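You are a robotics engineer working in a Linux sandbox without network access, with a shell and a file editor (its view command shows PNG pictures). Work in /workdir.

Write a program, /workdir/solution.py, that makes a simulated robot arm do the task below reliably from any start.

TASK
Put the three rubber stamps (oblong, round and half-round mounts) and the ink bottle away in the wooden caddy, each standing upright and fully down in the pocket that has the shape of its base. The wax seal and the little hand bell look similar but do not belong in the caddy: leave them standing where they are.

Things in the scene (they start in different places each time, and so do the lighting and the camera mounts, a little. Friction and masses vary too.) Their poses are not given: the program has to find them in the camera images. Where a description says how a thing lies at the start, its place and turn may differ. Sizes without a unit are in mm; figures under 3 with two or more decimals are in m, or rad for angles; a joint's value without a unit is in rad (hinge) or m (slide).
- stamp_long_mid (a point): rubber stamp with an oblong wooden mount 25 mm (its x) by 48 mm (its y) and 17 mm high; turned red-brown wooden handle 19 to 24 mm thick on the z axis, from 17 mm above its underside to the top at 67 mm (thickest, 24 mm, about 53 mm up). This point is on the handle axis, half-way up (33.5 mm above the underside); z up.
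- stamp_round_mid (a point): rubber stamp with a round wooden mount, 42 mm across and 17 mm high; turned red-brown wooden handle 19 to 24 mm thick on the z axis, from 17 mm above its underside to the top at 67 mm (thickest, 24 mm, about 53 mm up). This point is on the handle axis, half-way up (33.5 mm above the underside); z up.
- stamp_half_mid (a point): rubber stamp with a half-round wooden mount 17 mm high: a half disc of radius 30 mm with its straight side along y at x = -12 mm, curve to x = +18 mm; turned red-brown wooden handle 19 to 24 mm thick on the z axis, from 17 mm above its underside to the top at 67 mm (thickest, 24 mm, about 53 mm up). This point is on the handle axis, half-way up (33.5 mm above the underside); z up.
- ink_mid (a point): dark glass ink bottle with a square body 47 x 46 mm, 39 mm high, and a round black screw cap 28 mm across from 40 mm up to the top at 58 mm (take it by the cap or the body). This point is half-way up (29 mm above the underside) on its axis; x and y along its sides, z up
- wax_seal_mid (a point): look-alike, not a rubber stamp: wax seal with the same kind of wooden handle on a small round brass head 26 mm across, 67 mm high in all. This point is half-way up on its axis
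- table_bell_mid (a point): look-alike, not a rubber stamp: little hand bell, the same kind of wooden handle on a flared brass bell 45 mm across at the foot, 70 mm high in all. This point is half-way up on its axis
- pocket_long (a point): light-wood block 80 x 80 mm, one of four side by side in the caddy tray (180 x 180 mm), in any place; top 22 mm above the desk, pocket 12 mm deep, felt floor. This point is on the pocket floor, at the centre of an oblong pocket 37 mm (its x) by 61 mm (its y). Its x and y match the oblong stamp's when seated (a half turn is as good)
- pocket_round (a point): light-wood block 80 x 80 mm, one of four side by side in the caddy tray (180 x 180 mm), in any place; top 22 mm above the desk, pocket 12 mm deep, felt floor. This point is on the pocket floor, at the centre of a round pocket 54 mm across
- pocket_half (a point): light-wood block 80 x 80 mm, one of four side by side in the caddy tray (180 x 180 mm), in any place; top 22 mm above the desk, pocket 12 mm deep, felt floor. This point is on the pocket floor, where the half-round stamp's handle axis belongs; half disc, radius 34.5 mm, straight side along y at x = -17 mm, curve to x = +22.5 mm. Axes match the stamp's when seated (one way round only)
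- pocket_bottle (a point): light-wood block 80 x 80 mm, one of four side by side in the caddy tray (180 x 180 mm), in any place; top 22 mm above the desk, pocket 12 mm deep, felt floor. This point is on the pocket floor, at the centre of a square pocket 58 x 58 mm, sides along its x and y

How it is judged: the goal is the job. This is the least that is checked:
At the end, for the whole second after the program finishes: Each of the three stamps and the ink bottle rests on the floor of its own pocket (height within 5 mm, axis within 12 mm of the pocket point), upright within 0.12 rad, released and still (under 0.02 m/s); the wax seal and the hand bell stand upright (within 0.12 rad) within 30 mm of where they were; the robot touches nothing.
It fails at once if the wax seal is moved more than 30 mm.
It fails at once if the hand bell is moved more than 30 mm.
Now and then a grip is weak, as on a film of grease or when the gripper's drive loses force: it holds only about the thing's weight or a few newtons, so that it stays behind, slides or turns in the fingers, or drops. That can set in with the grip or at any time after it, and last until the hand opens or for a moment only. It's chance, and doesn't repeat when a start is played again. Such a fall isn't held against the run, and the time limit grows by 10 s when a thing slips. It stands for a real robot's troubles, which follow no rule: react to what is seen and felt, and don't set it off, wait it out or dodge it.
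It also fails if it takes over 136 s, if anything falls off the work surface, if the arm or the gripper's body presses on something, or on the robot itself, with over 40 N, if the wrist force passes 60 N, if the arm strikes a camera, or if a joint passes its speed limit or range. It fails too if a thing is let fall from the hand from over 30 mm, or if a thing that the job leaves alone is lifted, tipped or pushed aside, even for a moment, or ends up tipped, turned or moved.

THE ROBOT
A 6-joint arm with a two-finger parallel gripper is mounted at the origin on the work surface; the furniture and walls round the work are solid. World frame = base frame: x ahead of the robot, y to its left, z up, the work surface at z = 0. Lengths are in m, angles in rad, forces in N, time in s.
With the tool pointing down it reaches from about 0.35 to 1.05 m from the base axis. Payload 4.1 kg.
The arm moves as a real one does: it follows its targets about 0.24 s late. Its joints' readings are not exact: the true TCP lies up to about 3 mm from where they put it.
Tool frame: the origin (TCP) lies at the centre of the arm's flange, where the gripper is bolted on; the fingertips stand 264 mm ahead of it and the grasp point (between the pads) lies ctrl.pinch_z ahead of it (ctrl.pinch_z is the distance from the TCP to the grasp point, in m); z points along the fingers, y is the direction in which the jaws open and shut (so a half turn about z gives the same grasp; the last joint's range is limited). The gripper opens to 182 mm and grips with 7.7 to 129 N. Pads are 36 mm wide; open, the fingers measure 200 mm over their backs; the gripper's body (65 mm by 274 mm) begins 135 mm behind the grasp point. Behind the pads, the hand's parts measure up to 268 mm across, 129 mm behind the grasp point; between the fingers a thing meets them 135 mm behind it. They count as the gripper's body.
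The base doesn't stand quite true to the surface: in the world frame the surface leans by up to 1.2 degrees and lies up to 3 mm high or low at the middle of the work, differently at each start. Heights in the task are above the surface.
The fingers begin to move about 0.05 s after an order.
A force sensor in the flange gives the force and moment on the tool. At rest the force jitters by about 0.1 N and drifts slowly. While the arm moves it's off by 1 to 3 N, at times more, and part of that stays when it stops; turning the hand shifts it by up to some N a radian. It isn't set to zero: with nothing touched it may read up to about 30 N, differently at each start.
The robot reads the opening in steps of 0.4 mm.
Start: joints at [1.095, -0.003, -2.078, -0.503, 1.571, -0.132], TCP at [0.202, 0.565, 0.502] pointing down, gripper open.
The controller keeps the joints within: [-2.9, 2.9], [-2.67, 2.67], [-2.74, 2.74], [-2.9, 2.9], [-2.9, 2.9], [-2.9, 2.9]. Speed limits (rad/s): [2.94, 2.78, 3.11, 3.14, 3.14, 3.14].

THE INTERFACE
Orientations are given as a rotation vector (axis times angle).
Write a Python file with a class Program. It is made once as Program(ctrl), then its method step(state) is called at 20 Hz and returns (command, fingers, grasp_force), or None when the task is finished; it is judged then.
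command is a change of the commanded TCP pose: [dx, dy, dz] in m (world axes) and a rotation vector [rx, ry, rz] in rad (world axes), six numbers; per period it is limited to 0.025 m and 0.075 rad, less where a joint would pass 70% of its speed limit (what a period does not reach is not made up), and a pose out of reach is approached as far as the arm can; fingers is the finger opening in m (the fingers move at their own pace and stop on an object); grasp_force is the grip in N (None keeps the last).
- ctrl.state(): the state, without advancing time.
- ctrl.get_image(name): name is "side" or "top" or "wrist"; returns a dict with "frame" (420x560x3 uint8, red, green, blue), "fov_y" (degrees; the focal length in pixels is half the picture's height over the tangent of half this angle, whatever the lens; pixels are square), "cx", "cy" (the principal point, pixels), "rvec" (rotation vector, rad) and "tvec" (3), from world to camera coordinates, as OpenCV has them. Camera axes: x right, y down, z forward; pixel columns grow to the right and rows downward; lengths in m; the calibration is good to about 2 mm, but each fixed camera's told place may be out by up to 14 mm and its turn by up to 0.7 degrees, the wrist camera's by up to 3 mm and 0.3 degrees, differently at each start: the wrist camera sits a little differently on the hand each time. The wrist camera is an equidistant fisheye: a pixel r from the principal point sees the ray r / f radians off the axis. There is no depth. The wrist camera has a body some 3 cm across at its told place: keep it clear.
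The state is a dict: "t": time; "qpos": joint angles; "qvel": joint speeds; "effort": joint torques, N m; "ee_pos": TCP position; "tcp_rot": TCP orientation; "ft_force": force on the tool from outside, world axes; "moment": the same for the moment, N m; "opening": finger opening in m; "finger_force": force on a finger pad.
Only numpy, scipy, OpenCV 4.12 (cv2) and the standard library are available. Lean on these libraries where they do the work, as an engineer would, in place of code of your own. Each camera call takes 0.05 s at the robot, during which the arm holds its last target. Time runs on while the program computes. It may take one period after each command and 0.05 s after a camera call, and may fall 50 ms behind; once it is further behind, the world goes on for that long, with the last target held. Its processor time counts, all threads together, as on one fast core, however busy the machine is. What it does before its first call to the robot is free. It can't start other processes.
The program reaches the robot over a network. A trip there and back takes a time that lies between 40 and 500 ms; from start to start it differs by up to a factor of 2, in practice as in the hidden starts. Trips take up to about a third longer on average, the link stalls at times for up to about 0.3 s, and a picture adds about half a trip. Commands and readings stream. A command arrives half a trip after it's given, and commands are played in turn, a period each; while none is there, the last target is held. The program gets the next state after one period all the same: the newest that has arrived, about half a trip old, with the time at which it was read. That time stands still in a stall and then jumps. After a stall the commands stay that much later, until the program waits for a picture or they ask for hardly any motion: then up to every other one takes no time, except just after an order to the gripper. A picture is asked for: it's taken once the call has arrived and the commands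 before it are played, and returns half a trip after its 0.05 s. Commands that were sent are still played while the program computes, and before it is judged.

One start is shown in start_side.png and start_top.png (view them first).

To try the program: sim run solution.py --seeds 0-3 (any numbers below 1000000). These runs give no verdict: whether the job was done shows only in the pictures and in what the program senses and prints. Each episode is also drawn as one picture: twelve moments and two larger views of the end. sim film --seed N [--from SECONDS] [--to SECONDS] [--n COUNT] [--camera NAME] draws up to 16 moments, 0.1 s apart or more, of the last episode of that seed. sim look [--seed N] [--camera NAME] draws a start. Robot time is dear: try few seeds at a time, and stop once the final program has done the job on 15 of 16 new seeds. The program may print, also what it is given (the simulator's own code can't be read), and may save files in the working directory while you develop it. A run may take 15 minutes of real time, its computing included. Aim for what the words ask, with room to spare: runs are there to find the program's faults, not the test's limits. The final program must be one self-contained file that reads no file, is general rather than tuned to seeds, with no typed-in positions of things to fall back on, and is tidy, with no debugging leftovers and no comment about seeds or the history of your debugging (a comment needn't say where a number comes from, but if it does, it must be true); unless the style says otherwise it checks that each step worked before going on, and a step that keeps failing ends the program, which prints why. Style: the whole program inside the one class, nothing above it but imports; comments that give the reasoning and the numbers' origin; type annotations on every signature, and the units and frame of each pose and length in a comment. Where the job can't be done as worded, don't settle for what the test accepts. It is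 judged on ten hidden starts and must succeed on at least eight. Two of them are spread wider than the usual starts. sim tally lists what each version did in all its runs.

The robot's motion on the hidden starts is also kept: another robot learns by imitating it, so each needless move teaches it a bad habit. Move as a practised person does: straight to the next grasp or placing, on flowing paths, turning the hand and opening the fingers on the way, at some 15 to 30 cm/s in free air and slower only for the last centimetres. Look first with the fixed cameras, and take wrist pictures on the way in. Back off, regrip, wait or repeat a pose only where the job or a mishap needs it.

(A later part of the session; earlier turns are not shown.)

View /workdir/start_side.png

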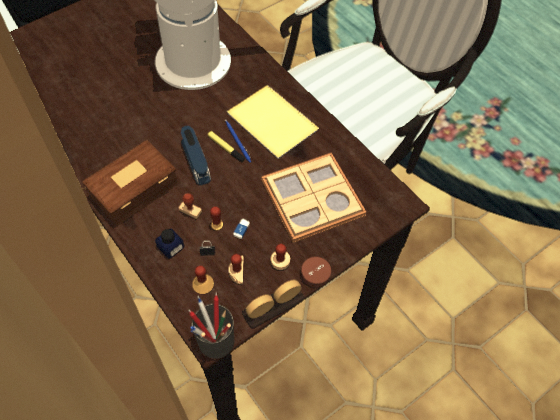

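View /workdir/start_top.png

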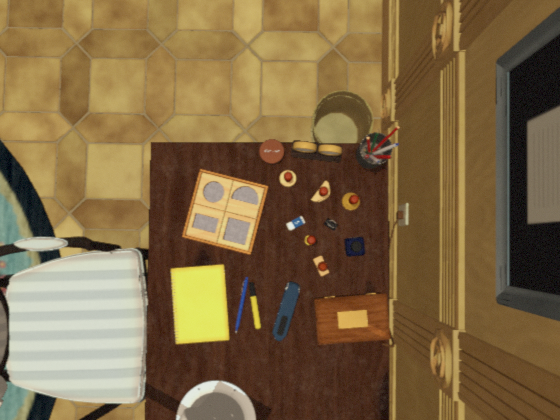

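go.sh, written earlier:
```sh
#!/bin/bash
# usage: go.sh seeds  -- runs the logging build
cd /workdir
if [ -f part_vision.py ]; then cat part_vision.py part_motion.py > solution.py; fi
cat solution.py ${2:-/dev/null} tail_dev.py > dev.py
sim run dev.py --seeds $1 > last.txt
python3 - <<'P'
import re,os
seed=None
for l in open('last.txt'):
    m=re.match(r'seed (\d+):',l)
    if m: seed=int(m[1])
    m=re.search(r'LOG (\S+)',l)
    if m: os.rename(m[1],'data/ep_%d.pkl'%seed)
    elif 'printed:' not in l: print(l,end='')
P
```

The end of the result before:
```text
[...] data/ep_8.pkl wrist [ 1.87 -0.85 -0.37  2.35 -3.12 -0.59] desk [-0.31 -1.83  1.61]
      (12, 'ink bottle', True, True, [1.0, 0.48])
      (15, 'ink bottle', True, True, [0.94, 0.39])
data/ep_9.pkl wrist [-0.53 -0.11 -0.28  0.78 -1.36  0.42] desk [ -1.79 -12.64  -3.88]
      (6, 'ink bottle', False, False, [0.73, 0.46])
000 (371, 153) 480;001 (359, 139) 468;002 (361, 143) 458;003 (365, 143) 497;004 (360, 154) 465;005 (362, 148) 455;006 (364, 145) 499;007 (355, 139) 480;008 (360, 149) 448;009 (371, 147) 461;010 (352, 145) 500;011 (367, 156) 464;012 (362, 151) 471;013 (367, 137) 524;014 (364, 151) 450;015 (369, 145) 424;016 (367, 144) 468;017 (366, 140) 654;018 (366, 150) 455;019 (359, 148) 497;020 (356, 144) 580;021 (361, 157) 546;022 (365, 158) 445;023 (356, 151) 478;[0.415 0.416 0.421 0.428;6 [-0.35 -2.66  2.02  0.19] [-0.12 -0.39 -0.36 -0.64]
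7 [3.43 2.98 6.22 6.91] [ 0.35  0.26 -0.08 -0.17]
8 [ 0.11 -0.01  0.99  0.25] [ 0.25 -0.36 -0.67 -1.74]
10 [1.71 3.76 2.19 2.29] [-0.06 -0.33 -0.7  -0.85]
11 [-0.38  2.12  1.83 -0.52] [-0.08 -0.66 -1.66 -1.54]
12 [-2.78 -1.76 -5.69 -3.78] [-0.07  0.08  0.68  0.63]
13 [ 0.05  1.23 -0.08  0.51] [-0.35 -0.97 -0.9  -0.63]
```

```bash
cd /workdir && cat -n solution.py | sed -n 1,480p
```

```bash
cd /workdir && cat -n solution.py | sed -n 480,1000p
```

```bash
cd /workdir && cat go.sh tail_dev.py replay.py show.py; ls data | head -80
```

```text
     1	from collections.abc import Callable, Generator
     2	from dataclasses import dataclass, field
     3	from itertools import combinations, product
     4	from typing import Any
     5	
     6	import cv2
     7	import numpy as np
     8	from scipy.ndimage import gaussian_filter1d
     9	from scipy.optimize import linear_sum_assignment
    10	from scipy.spatial.distance import cdist, pdist
    11	from scipy.spatial.transform import Rotation
    12	
    13	
    14	class Program:
    15	    """Puts the three stamps and the ink bottle into their pockets in the caddy.
    16	
    17	    The top camera finds and names everything. Wrist pictures taken on the way refine that:
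    18	    each thing is a few convex solids whose outlines are fitted to colour edges, and one Kalman
    19	    filter holds the things' places, the lean of the desk and the errors of the camera mounts.
    20	    A thing that slips or will not go in is found again, stood up if it fell over, and retaken.
    21	
    22	    Units are m, rad, s and N. Positions are in the world frame unless a comment says otherwise.
    23	    A "pose" is a 4x4 matrix. A thing's own frame has its origin on its axis at its underside,
    24	    z up the axis. The "tip frame" has the tool's axes and its origin between the fingertips.
    25	    A "spot" is world [x, y, yaw] on the desk. A "hand pose" is [x, y, z, yaw, pitch]: the tip
    26	    frame's origin, the heading of its x axis, and a tilt about the jaw axis (0 points down).
    27	    """
    28	
    29	    @dataclass(eq=False)
    30	    class Solid:
    31	        """A convex part of one colour."""
    32	        points: np.ndarray                  # m, in its thing's frame; the part is their convex hull
    33	        colour: str                         # key of the colour map that shows it
    34	        hollow: bool = False                # a pocket: what shows is the floor seen through the rim
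    35	
    36	    @dataclass(eq=False)
    37	    class Thing:
    38	        """Something on the desk and what is known of it."""
    39	        name: str
    40	        solids: list                        # the part that is gripped comes first
    41	        slot: slice                         # where its spot lies in the filter's state
    42	        period: float                       # rad of yaw after which it looks the same; 0 if round
    43	        rest: float = 0.0                   # m, its underside above the desk
    44	        seat: np.ndarray | None = None      # its pocket: [x (m), y (m), yaw] in the caddy's frame
    45	        held: np.ndarray | None = None      # its pose in the tip frame while it is gripped
    46	        fallen: np.ndarray | None = None    # its world pose while it is not upright
    47	        lost_at: np.ndarray | None = None   # world x, y (m) at which to look for it, if it is lost
    48	        mishaps: int = 0
    49	
    50	    @dataclass(eq=False)
    51	    class View:
    52	        """One picture with its told calibration."""
    53	        camera: str
    54	        pose: np.ndarray                    # camera frame to world
    55	        matrix: np.ndarray                  # 3x3 camera matrix, pixels
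    56	        opening: float                      # m, finger opening when it was taken
    57	        maps: dict = field(default_factory=dict)    # colour name -> image of 0..1
    58	
    59	    class Failure(Exception):
    60	        """A step that cannot be completed; the message says why."""
    61	
    62	    class Mishap(Exception):
    63	        """Something went wrong with a thing, so that it has to be found and taken again."""
    64	
    65	        def __init__(self, thing: "Program.Thing", reason: str) -> None:
    66	            super().__init__(f"the {thing.name} {reason}")
    67	            self.thing = thing
    68	
    69	    Script = Generator[None, None, Any]     # a routine that yields once per control period
    70	
    71	    # Layout of the filter's state. A camera's error is a shift (m) and a turn (rad) in its own
    72	    # frame; SHOT is the same for the latest picture alone; DESK is the surface's world z (m) at
    73	    # the caddy and its slopes along world x and y. The things' spots follow.
    74	    CAMERAS = {"wrist": slice(0, 6), "top": slice(6, 12)}
    75	    SHOT = slice(12, 18)
    76	    DESK = slice(18, 21)
    77	
    78	    PERIOD = 0.05           # s, control period (given)
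    79	    TIPS = 0.264            # m, fingertips ahead of the flange along tool z (given)
    80	    RIM = 0.022             # m, top of the pocket blocks above the desk (given)
    81	    FLOOR = 0.010           # m, pocket floors above the desk (given: 12 mm below the rim)
    82	    PITCH = 0.0823          # m, between block centres (fitted to wrist pictures)
    83	    WALL_Y = -0.50          # m, world y that the hand keeps left of; the wall triangulates to -0.55
    84	    HAND_ROW = 268          # wrist picture row below which the gripper's body hides the scene
    85	    LAG = 5                 # periods by which a picture shows the arm behind its commands (measured)
    86	    OPEN = 0.052            # m, opening that leaves 12 mm or more on each side of a knob or the cap
    87	    GRIP = 16.0             # N: ample, yet a blocked thing slides in the pads before 60 N is reached
    88	    SPEED = 0.28            # m/s in free air
    89	    ACCELERATION = 0.7      # m/s2, along and across the path
    90	    TURN_RATE = 1.3         # rad/s, under the 1.5 that commands may ask for
    91	    CLEAR = 0.095           # m above the desk: 18 mm over a stamp standing in its pocket
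    92	    TRIES = 6               # mishaps with one thing after which the program gives up
    93	
    94	    # ------------------------------------------------------------------ interface
    95	
    96	    def __init__(self, ctrl: Any) -> None:
    97	        self.ctrl = ctrl
    98	        self.build_models()
    99	        self.state = ctrl.state()
   100	        self.sent = self.frame(self.state["ee_pos"], self.state["tcp_rot"])     # flange target, world
   101	        tips = self.felt_frame()
   102	        self.hand = np.r_[tips[:3, 3], np.arctan2(tips[1, 0], tips[0, 0]), 0]   # commanded hand pose
   103	        self.opening, self.force = self.OPEN, self.GRIP                         # m and N, commanded
   104	        self.load = None                    # the thing in the hand
   105	        self.width = 0.0                    # m, the opening at which it was gripped
   106	        self.unchecked = None               # the thing just let go, until it is seen in its pocket
   107	        self.todo = []                      # the things not yet seen in their pockets
   108	        self.script = self.work()
   109	
   110	    def step(self, state: dict) -> tuple[np.ndarray, float, float] | None:
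   111	        """One control period: run the script to its next hand pose and send the change."""
   112	        self.state = state
   113	        try:
   114	            next(self.script)
   115	        except StopIteration:
   116	            return None
   117	        except self.Failure as failure:
   118	            print(f"Stopped: {failure}.")
   119	            return None
   120	        flange = self.hand_frame(self.hand) @ self.frame([0, 0, -self.TIPS])
   121	        turn = Rotation.from_matrix(flange[:3, :3] @ self.sent[:3, :3].T).as_rotvec()
   122	        command, self.sent = np.r_[flange[:3, 3] - self.sent[:3, 3], turn], flange
   123	        return command, self.opening, self.force
   124	
   125	    # -------------------------------------------------------------------- the job
   126	
   127	    def work(self) -> Script:
   128	        """The whole job."""
   129	        # The arm is still at rest, so this picture's calibration gives the camera's told mount.
   130	        self.tips_in_camera = np.linalg.inv(self.picture().pose) @ self.felt_frame()
   131	        self.survey(self.picture("top"))
   132	        self.todo = [thing for thing in self.things.values() if thing.seat is not None]
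   133	        while self.todo:
   134	            try:
   135	                yield from self.next_task()
   136	            except self.Mishap as mishap:
   137	                thing = mishap.thing
   138	                thing.mishaps += 1
   139	                if thing.mishaps >= self.TRIES:
   140	                    raise self.Failure(f"{mishap}, after {self.TRIES} tries") from None
   141	                print(f"{self.state['t']:.1f} s: {mishap}.")
   142	                dropped = thing is self.load
   143	                thing.lost_at = (self.felt_frame() if dropped else self.pose_of(thing))[:2, 3]
   144	                if dropped and not self.holding():
   145	                    self.let_go()
   146	        print("All four things are in their pockets.")
   147	
   148	    def next_task(self) -> Script:
   149	        """Do what is most pressing: the aftermath of a mishap, else the next thing."""
   150	        waiting = [thing for thing in self.todo if thing is not self.unchecked]
   151	        if not waiting:
   152	            plan = self.line(self.hand + [0, 0, 0.075, 0, 0])
   153	            yield from self.follow(plan, looks=self.leaving(plan))
   154	            return
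   155	        # Nearest the caddy first: fewer things then stand under the later carries.
   156	        thing = min(waiting, key=lambda t: (t.lost_at is None, -t.mishaps,
   157	                                            np.linalg.norm(self.mean[t.slot][:2] - self.desk_origin)))
   158	        if self.load is not None:
   159	            yield from self.back_out(self.load)
   160	        elif thing.lost_at is not None:
   161	            yield from self.find(thing)
   162	        elif thing.fallen is not None:
   163	            yield from self.stand_up(thing)
   164	        elif self.is_seated(thing):
   165	            self.todo.remove(thing)
   166	        else:
   167	            taking, placing = self.choose_yaws(thing)
   168	            yield from self.pick(thing, taking)
   169	            yield from self.place(thing, placing)
   170	
   171	    def grip_height(self, thing: "Program.Thing") -> float:
   172	        """Fingertips above the thing's underside (m): well down a handle, 5 mm over the bottle's body."""
   173	        return 0.044 if thing is self.bottle else 0.030
   174	
   175	    def pick(self, thing: "Program.Thing", yaw: float) -> Script:
   176	        """Go to a standing thing and grip its handle or cap with the hand at `yaw`."""
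   177	        def aim() -> np.ndarray:
   178	            return np.r_[self.apply(self.pose_of(thing), np.array([0, 0, self.grip_height(thing)])), yaw, 0]
   179	
   180	        def look_about() -> None:
   181	            view = self.picture()
   182	            if not self.track(view, self.caddy):
   183	                raise self.Mishap(thing, "cannot be aimed at, as the wrist camera misses the caddy")
   184	            for other in self.things.values():
   185	                self.track(view, other)
   186	
   187	        def look_close() -> None:
   188	            view = self.picture()
   189	            if first:
   190	                self.track(view, None)
   191	            self.track(view, self.caddy)
   192	            if not self.track(view, thing):
   193	                raise self.Mishap(thing, "is not seen where it should stand")
   194	
   195	        # Until the wrist camera has seen the caddy, all places may be out by the top camera's
   196	        # 3 cm. The first path is bowed outward, over the caddy and clear of the arm's inner reach.
   197	        first = self.cov[self.caddy.slot, self.caddy.slot][0, 0] > 0.005 ** 2
   198	        plan = self.route(aim(), self.desk_z(aim()) + self.CLEAR + 0.008, bend=0.07 * first)
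   199	        # The fingers hide the thing until they are within about 10 mm of being over it.
   200	        over = int(np.argmax(np.linalg.norm(plan[:, :2] - plan[-1, :2], axis=1) < 0.010))
   201	        looks = {min(over + self.LAG, len(plan) - 3): look_close} | self.leaving(plan)
   202	        if first:
   203	            passing = int(np.argmin(np.linalg.norm(plan[:, :2] - self.desk_origin, axis=1)))
   204	            looks[min(passing + self.LAG + 3, over)] = look_about
   205	        self.opening = self.OPEN
   206	        if (yield from self.follow(plan, aim, looks, feel=0.05)) is not None:
   207	            raise self.Mishap(thing, "was met too soon by the fingers")
   208	        yield from self.close(thing, 0.028 if thing is self.bottle else 0.024, self.GRIP)
   209	        # Closing can shift a thing by 2 mm and twist it by 0.15 rad, so see how it is really held.
   210	        self.cov[thing.slot, thing.slot] += np.diag([0.0015, 0.0015, 0.1]) ** 2
   211	        view = self.picture()
   212	        self.track(view, thing, reach=0.003)
   213	        thing.held, self.load = np.linalg.inv(self.hand_in(view)) @ self.pose_of(thing), thing
   214	
   215	    def place(self, thing: "Program.Thing", yaw: float) -> Script:
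   216	        """Carry the gripped thing to its pocket, with the hand at about `yaw`, and let it go there."""
   217	        def aim(above: float = 0.0) -> np.ndarray:
   218	            seat = self.seat_spot(thing)
   219	            heading = (self.hand_frame(np.r_[0, 0, 0, yaw, 0]) @ thing.held)[:2, 0]
   220	            turn = self.wrap(seat[2] - np.arctan2(heading[1], heading[0]), thing.period) if thing.period else 0.0
   221	            underside = (self.hand_frame(np.r_[0, 0, 0, yaw + turn, 0]) @ thing.held)[:3, 3]
   222	            return np.r_[self.standing(seat, self.FLOOR + above)[:3, 3] - underside, yaw + turn, 0]
   223	
   224	        hover = self.RIM - self.FLOOR + 0.012               # m over the pocket's floor
   225	        plan = self.route(aim(hover), self.desk_z(aim()) + self.CLEAR + self.grip_height(thing), arrival=0.08)
   226	        met = yield from self.follow(plan, feel=0.03, wait=False)
   227	        if met is None:
   228	            # Joint friction leaves the hand up to 6 mm short for as long as the commands run on,
   229	            # more than a pocket's play. The moment's rest for this picture lets it catch up.
   230	            view = self.picture()
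   231	            self.track(view, self.caddy, reach=0.005)
   232	            if self.check_hold(view, thing):
   233	                yield from self.follow(self.line(aim(hover)), wait=False)
   234	            for _ in range(12):
   235	                if np.linalg.norm(self.felt_frame()[:2, 3] - self.hand[:2]) < 0.003:
   236	                    break
   237	                yield
   238	            met = yield from self.follow(self.line(aim(-0.001), 0.06), feel=0.04)
   239	        if met is not None and self.hand[2] - aim()[2] > 0.005:
   240	            raise self.Mishap(thing, "does not go down into its pocket")
   241	        yield from self.release()
   242	        self.forget(thing.slot, self.seat_spot(thing), [0.003, 0.003, 0.1])
< truncated lines 243-272 >
...lan) - 1): check}
   273	
   274	    def is_seated(self, thing: "Program.Thing") -> bool:
   275	        """Whether the thing, as now believed, stands on the floor of its own pocket."""
   276	        error = self.mean[thing.slot] - self.seat_spot(thing)
   277	        return bool(thing.rest == self.FLOOR and np.hypot(*error[:2]) < 0.009
   278	                    and (not thing.period or abs(self.wrap(error[2], thing.period)) < 0.35))
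   279	
   280	    # ------------------------------------------------------------------- recovery
   281	
   282	    def back_out(self, thing: "Program.Thing") -> Script:
   283	        """Lift a thing that would not go in, and stand it on the desk to be taken afresh."""
   284	        yield from self.follow(self.line(self.hand + [0, 0, 0.03, 0, 0]))
   285	        self.check_hold(self.picture(), thing)
   286	        yield from self.put_down(thing, self.hand[4])
   287	
   288	    def find(self, thing: "Program.Thing") -> Script:
   289	        """Find a lost thing again, however it has come to rest."""
   290	        site, thing.fallen, self.opening = thing.lost_at, None, self.OPEN
   291	        above = max(self.hand[2], self.desk_z(site) + self.CLEAR)
   292	        yield from self.follow(self.line(np.r_[self.hand[:2], above, self.hand[3:]]))
   293	        # Mostly it has just stayed behind, or stands where it was put down.
   294	        self.cov[thing.slot, thing.slot] += np.diag([0.005, 0.005, 0.2]) ** 2
   295	        if thing.mishaps < 3 and thing.rest == 0 and self.track(self.picture(), thing, reach=0.012):
   296	            thing.lost_at = None
   297	            return
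   298	
   299	        # Otherwise take two pictures from above the pens, far enough apart to give its height.
   300	        around = np.linspace(0, 2 * np.pi, 16, endpoint=False)
   301	        for distance in (0.08, 0.14):
   302	            hands = np.array([[site[0] + distance * np.cos(a), site[1] + distance * np.sin(a),
   303	                               self.desk_z(site) + 0.2, self.hand[3] + turn, 0]
   304	                              for a in around for turn in np.arange(-4, 5) * np.pi / 6])
   305	            # The camera sees what lies ahead along tool x; the gripper's body hides the rest.
   306	            ahead = np.sum((site - hands[:, :2]) * np.c_[np.cos(hands[:, 3]), np.sin(hands[:, 3])], axis=1)
   307	            cost = self.crowding(thing, hands) + 100 * np.maximum(0.3 * distance - ahead, 0)
   308	            views = []
   309	            for keep_off in (0.0, 1.6 * distance):
   310	                way = np.linalg.norm(hands[:, :2] - self.hand[:2], axis=1)
   311	                goal = hands[np.argmin(cost + way + np.abs(hands[:, 3] - self.hand[3])
   312	                                       + 100 * np.maximum(keep_off - way, 0))]
   313	                yield from self.follow(self.route(goal, goal[2], arrival=0.1))
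   314	                views.append(self.picture())
   315	                self.track(views[-1], self.caddy)
   316	            pose = self.search(views, thing)
   317	            if pose is not None:
   318	                break
   319	        else:
   320	            raise self.Failure(f"the {thing.name} cannot be found again")
   321	        thing.lost_at = None
   322	        if pose[2, 2] < np.cos(0.12):
   323	            thing.fallen, self.fallen_views = pose, views
   324	            return
   325	        # Upright, it stands on the desk, on the caddy's blocks, in a pocket, or on something else.
   326	        height = pose[2, 3] - self.desk_z(pose[:2, 3])
   327	        on_caddy = np.abs(self.apply(np.linalg.inv(self.pose_of(self.caddy)), pose[:3, 3])[:2]).max() < 0.09
   328	        levels = np.array([self.FLOOR, self.RIM] if on_caddy else [0.0, max(height, 0.012)])
   329	        thing.rest = levels[np.argmin(np.abs(levels - height))]
   330	        self.forget(thing.slot, np.r_[pose[:2, 3], np.arctan2(pose[1, 0], pose[0, 0])], [0.003, 0.003, 0.1])
   331	        self.track(views[-1], thing, reach=0.005)
   332	
   333	    def search(self, views: list["Program.View"], thing: "Program.Thing") -> np.ndarray | None:
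   334	        """World pose of a thing in any attitude from two wrist views, or None if it is not in both."""
   335	        # Its blob: a handle's centre is 46 mm up the axis, that of the bottle's glass 20 mm.
   336	        colour, size, centre = ("glass", 0.055, 0.020) if thing is self.bottle else ("red", 0.03, 0.046)
   337	        rays = []
   338	        for view in views:
   339	            unexplained = cv2.dilate(self.cover(view, thing), np.ones((5, 5))) < -0.5
   340	            pixels = self.peaks(view.maps[colour] * unexplained, size * view.matrix[0, 0] / view.pose[2, 3], 12)
   341	            rays.append(list(zip(self.on_desk(view, pixels, 0.0), self.on_desk(view, pixels, 0.1))))
   342	        middles = []
   343	        for (low_a, high_a), (low_b, high_b) in product(*rays):
   344	            gap, closing = low_a - low_b, (high_a - low_a) - (high_b - low_b)
   345	            share = np.clip(-gap @ closing / (closing @ closing), 0.1, 0.8)
   346	            if np.linalg.norm(gap + share * closing) < 0.01:
   347	                xy = (low_a + low_b + share * (high_a - low_a + high_b - low_b)) / 2
   348	                middles.append(np.r_[xy, self.desk_z(xy) + 0.1 * share])
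   349	        middles.sort(key=lambda middle: np.linalg.norm(middle[:2] - thing.lost_at))
   350	
   351	        def score(pose: np.ndarray) -> float:
   352	            return sum(self.evidence(view, thing.solids, pose) for view in views)
   353	
   354	        attitudes = Rotation.from_euler("ZYZ", [
   355	            (heading, tilt, spin) for tilt, count in ((0, 1), (0.35, 7), (0.8, 12), (1.25, 16), (1.7, 18))
   356	            for heading in np.linspace(0, 2 * np.pi, count, endpoint=False)
   357	            for spin in np.arange(0, max(thing.period, 0.1), np.pi / (4 if tilt else 8))]).as_rotvec()
   358	        found = []
   359	        for middle in middles[:4]:
   360	            guesses = [self.frame(middle, turn) @ self.frame([0, 0, -centre]) for turn in attitudes]
   361	            for guess in sorted(guesses, key=score)[-8:]:
   362	                pose, quality = self.refit(views, thing, guess, np.array([0.01, 0.01, 0.01, 0.4, 0.4, 0.4]))
   363	                if quality > 0.55 and score(pose) > 0:
   364	                    found.append((quality * score(pose), pose))
   365	            self.last_found = sorted((round(f[0]), round(float(np.arccos(f[1][2, 2])), 2)) for f in found)
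   366	        return max(found, key=lambda fit: fit[0], default=(0, None))[1]
   367	
   368	    def stand_up(self, thing: "Program.Thing") -> Script:
   369	        """Grip a tilted or lying thing with the jaws across its axis, and tip it upright."""
   370	        axis = thing.fallen[:3, 2]
   371	        tilt, heading = np.arccos(axis[2]), np.arctan2(axis[1], axis[0])
   372	        # The grip point is `height` m up the axis. A bottle on its side is too heavy for its cap.
   373	        by_body = thing is self.bottle and tilt > 1.0
   374	        height, width = (0.028, 0.047) if by_body else (0.053, 0.028 if thing is self.bottle else 0.024)
   375	
   376	        def grasp(yaw: float, lean: float) -> np.ndarray:
   377	            """Hand pose that leans toward the thing's top by `lean` rad, tips 2.5 mm off the ground."""
   378	            pose = thing.fallen
   379	            lowest = min(self.apply(pose, solid.points)[:, 2].min() for solid in thing.solids)
   380	            ground = self.desk_z(pose[:2, 3])
   381	            point = self.apply(pose, np.array([0, 0, height]))
   382	            if lowest - ground < 0.007:                     # the desk's height is known better
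   383	                point[2] += ground - lowest
   384	            room = point[2] - (ground if lowest - ground < 0.007 else lowest) - 0.0025
   385	            # The point lies `deep` behind the tips and `inside` the lower edge of the 36 mm pads.
   386	            deep = min(0.014 if thing is not self.bottle else 0.007, room / (np.cos(lean) + np.sin(lean)))
   387	            inside = min(0.018, (room - deep * np.cos(lean)) / max(np.sin(lean), 1e-3))
   388	            side = np.sign(np.cos(yaw - heading))
   389	            hand = np.r_[point, yaw, -side * lean]
   390	            hand[:3] = self.apply(self.hand_frame(hand), np.array([-side * (0.018 - inside), 0, deep]))
   391	            return hand
   392	
   393	        # The more the hand leans now, the less it must lean the other way to stand the thing up.
   394	        choices = list(product(self.hand[3] + self.wrap(heading - self.hand[3], np.pi) + np.pi * np.arange(-1, 2),
   395	                               np.linspace(0, min(tilt, 0.7), 8)))
   396	        cost = self.crowding(thing, np.array([grasp(*choice) for choice in choices]))
   397	        yaw, lean = choices[np.argmin(cost + [0.3 * abs(y - self.hand[3]) - 3 * l for y, l in choices])]
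   398	
   399	        self.opening = width + 0.022
   400	        ready = grasp(yaw, lean)
   401	        ready[:3] -= 0.06 * self.hand_frame(ready)[:3, 2]
   402	        yield from self.follow(self.route(ready, self.desk_z(ready) + self.CLEAR + 0.03))
   403	        pose, quality = self.refit([*self.fallen_views, self.picture()], thing, thing.fallen,
   404	                                   np.array([0.004, 0.004, 0.004, 0.1, 0.1, 0.1]))
   405	        if quality < 0.5:
   406	            raise self.Mishap(thing, "has moved since it was found")
   407	        thing.fallen = pose
   408	        met = yield from self.follow(self.line(grasp(yaw, lean), 0.06, arrival=0.015), feel=0.06)
   409	        if met is not None and met > 0.005:
   410	            raise self.Mishap(thing, "was met too soon by the fingers")
   411	        yield from self.close(thing, width, 2.5 * self.GRIP)        # firmly, so that it cannot swing
   412	        thing.held, thing.fallen, self.load = np.linalg.inv(self.felt_frame()) @ pose, None, thing
   413	
   414	        # Let go within 0.3 rad of upright, a thing rocks onto its base (the oblong mount topples
   415	        # at about 0.5). If even that needs a lean of over 1.1 rad, lay it down facing the robot
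   416	        # from the side, where the arm can lean further to take it.
   417	        side, needed = np.sign(np.cos(yaw - heading)), tilt - lean
   418	        yield from self.put_down(thing, side * min(needed, 1.1) if needed < 1.4 else self.hand[4], needed >= 1.4)
   419	
   420	    def put_down(self, thing: "Program.Thing", pitch: float, lying: bool = False) -> Script:
   421	        """Set the gripped thing on a bare part of the desk, with the hand at `pitch`."""
   422	        others = np.array([self.pose_of(other)[:2, 3] for other in self.things.values() if other is not thing])
   423	        sites = self.on_desk(self.overview, self.bare, 0.0)
   424	        sites = sites[cdist(sites, others).min(1) > 0.085]
   425	        points = np.vstack([self.apply(thing.held, solid.points) for solid in thing.solids])    # tip frame
   426	        hands = []
   427	        for yaw in self.hand[3] + np.arange(-15, 16) * np.pi / 10:
   428	            hanging = self.apply(self.hand_frame(np.r_[0, 0, 0, yaw, pitch]), points)
   429	            hands.append(np.c_[sites - hanging[:, :2].mean(0), self.desk_z(sites) - hanging[:, 2].min(),
   430	                               np.full((len(sites), 2), [yaw, pitch])])
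   431	        hands = np.vstack(hands)
   432	        cost = (self.crowding(thing, hands) + 2 * np.linalg.norm(hands[:, :2] - self.hand[:2], axis=1)
   433	                + 0.3 * np.abs(hands[:, 3] - self.hand[3]))
   434	        if lying:
   435	            top = np.sign(thing.held[0, 2]) * np.c_[np.cos(hands[:, 3]), np.sin(hands[:, 3])]
   436	            cost -= 3 * np.sum(top * hands[:, :2], axis=1) / np.linalg.norm(hands[:, :2], axis=1)
   437	        goal = hands[np.argmin(cost)]
   438	        yield from self.follow(self.route(goal + [0, 0, 0.012, 0, 0], goal[2] + self.CLEAR + 0.02), feel=0.03)
   439	        yield from self.follow(self.line(goal, 0.02, arrival=0.015), feel=0.03)
   440	        pose = self.felt_frame() @ thing.held
   441	        yield from self.release()
   442	        thing.rest, thing.lost_at = 0.0, pose[:2, 3]
   443	        self.forget(thing.slot, np.r_[pose[:2, 3], np.arctan2(pose[1, 0], pose[0, 0])], [0.003, 0.003, 0.1])
   444	        # Rising takes the thing out between the open fingers; then the hand turns upright over it.
   445	        yield from self.follow(self.line(self.hand + [0, 0, 0.065, 0, 0]), wait=False)
   446	        yield from self.follow(self.line(np.r_[pose[:2, 3], self.desk_z(goal) + self.CLEAR + 0.02, goal[3], 0]))
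   447	
   448	    # --------------------------------------------------------------- arm and fingers
   449	
   450	    def follow(self, plan: np.ndarray, aim: Callable[[], np.ndarray] | None = None,
   451	               looks: dict[int, Callable[[], None]] | None = None, feel: float = 0.0, wait: bool = True) -> Script:
   452	        """Play a plan of hand poses, and if `wait`, let the arm arrive.
   453	
   454	        The `looks` run at their indices, and the plan's end is then bent to what `aim` gives.
   455	        Within `feel` m of the end it stops on contact and returns the fingertips' height (m)
   456	        over the goal; otherwise it returns None.
   457	        """
   458	        offset, old, new, since = np.zeros(5), np.zeros(5), np.zeros(5), 0
   459	        forces, retried = [], False
   460	        for i in range(len(plan) + 80 * wait):
   461	            try:
   462	                if looks and i in looks:
   463	                    looks[i]()
   464	                    if aim is not None:
   465	                        old, new, since = offset, aim() - plan[-1], i
   466	                if self.load is not None and not self.holding():
   467	                    raise self.Mishap(self.load, "slipped out of the fingers")
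   468	            except self.Mishap:
   469	                yield from self.brake(plan[i:] + offset)
   470	                raise
   471	            offset = old + (new - old) * self.ease((i + 1 - since) / np.clip(0.6 * (len(plan) - since), 3, 16))
   472	            error = self.felt_frame()[:3, 3] - (plan[-1] + new)[:3]
   473	            # The sensor's zero wanders by up to 3 N in motion, so contact is a rise over its recent past.
   474	            forces.append(self.state["ft_force"][2])
   475	            if np.linalg.norm(error) < feel and i > 4 and forces[-1] - np.median(forces[-10:-2]) > 6:
   476	                self.hand = np.r_[self.hand[:2], self.felt_frame()[2, 3], self.hand[3:]]
   477	                yield
   478	                return error[2]
   479	            if i >= len(plan) and np.linalg.norm(error) < 0.0025:
   480	                return None
```

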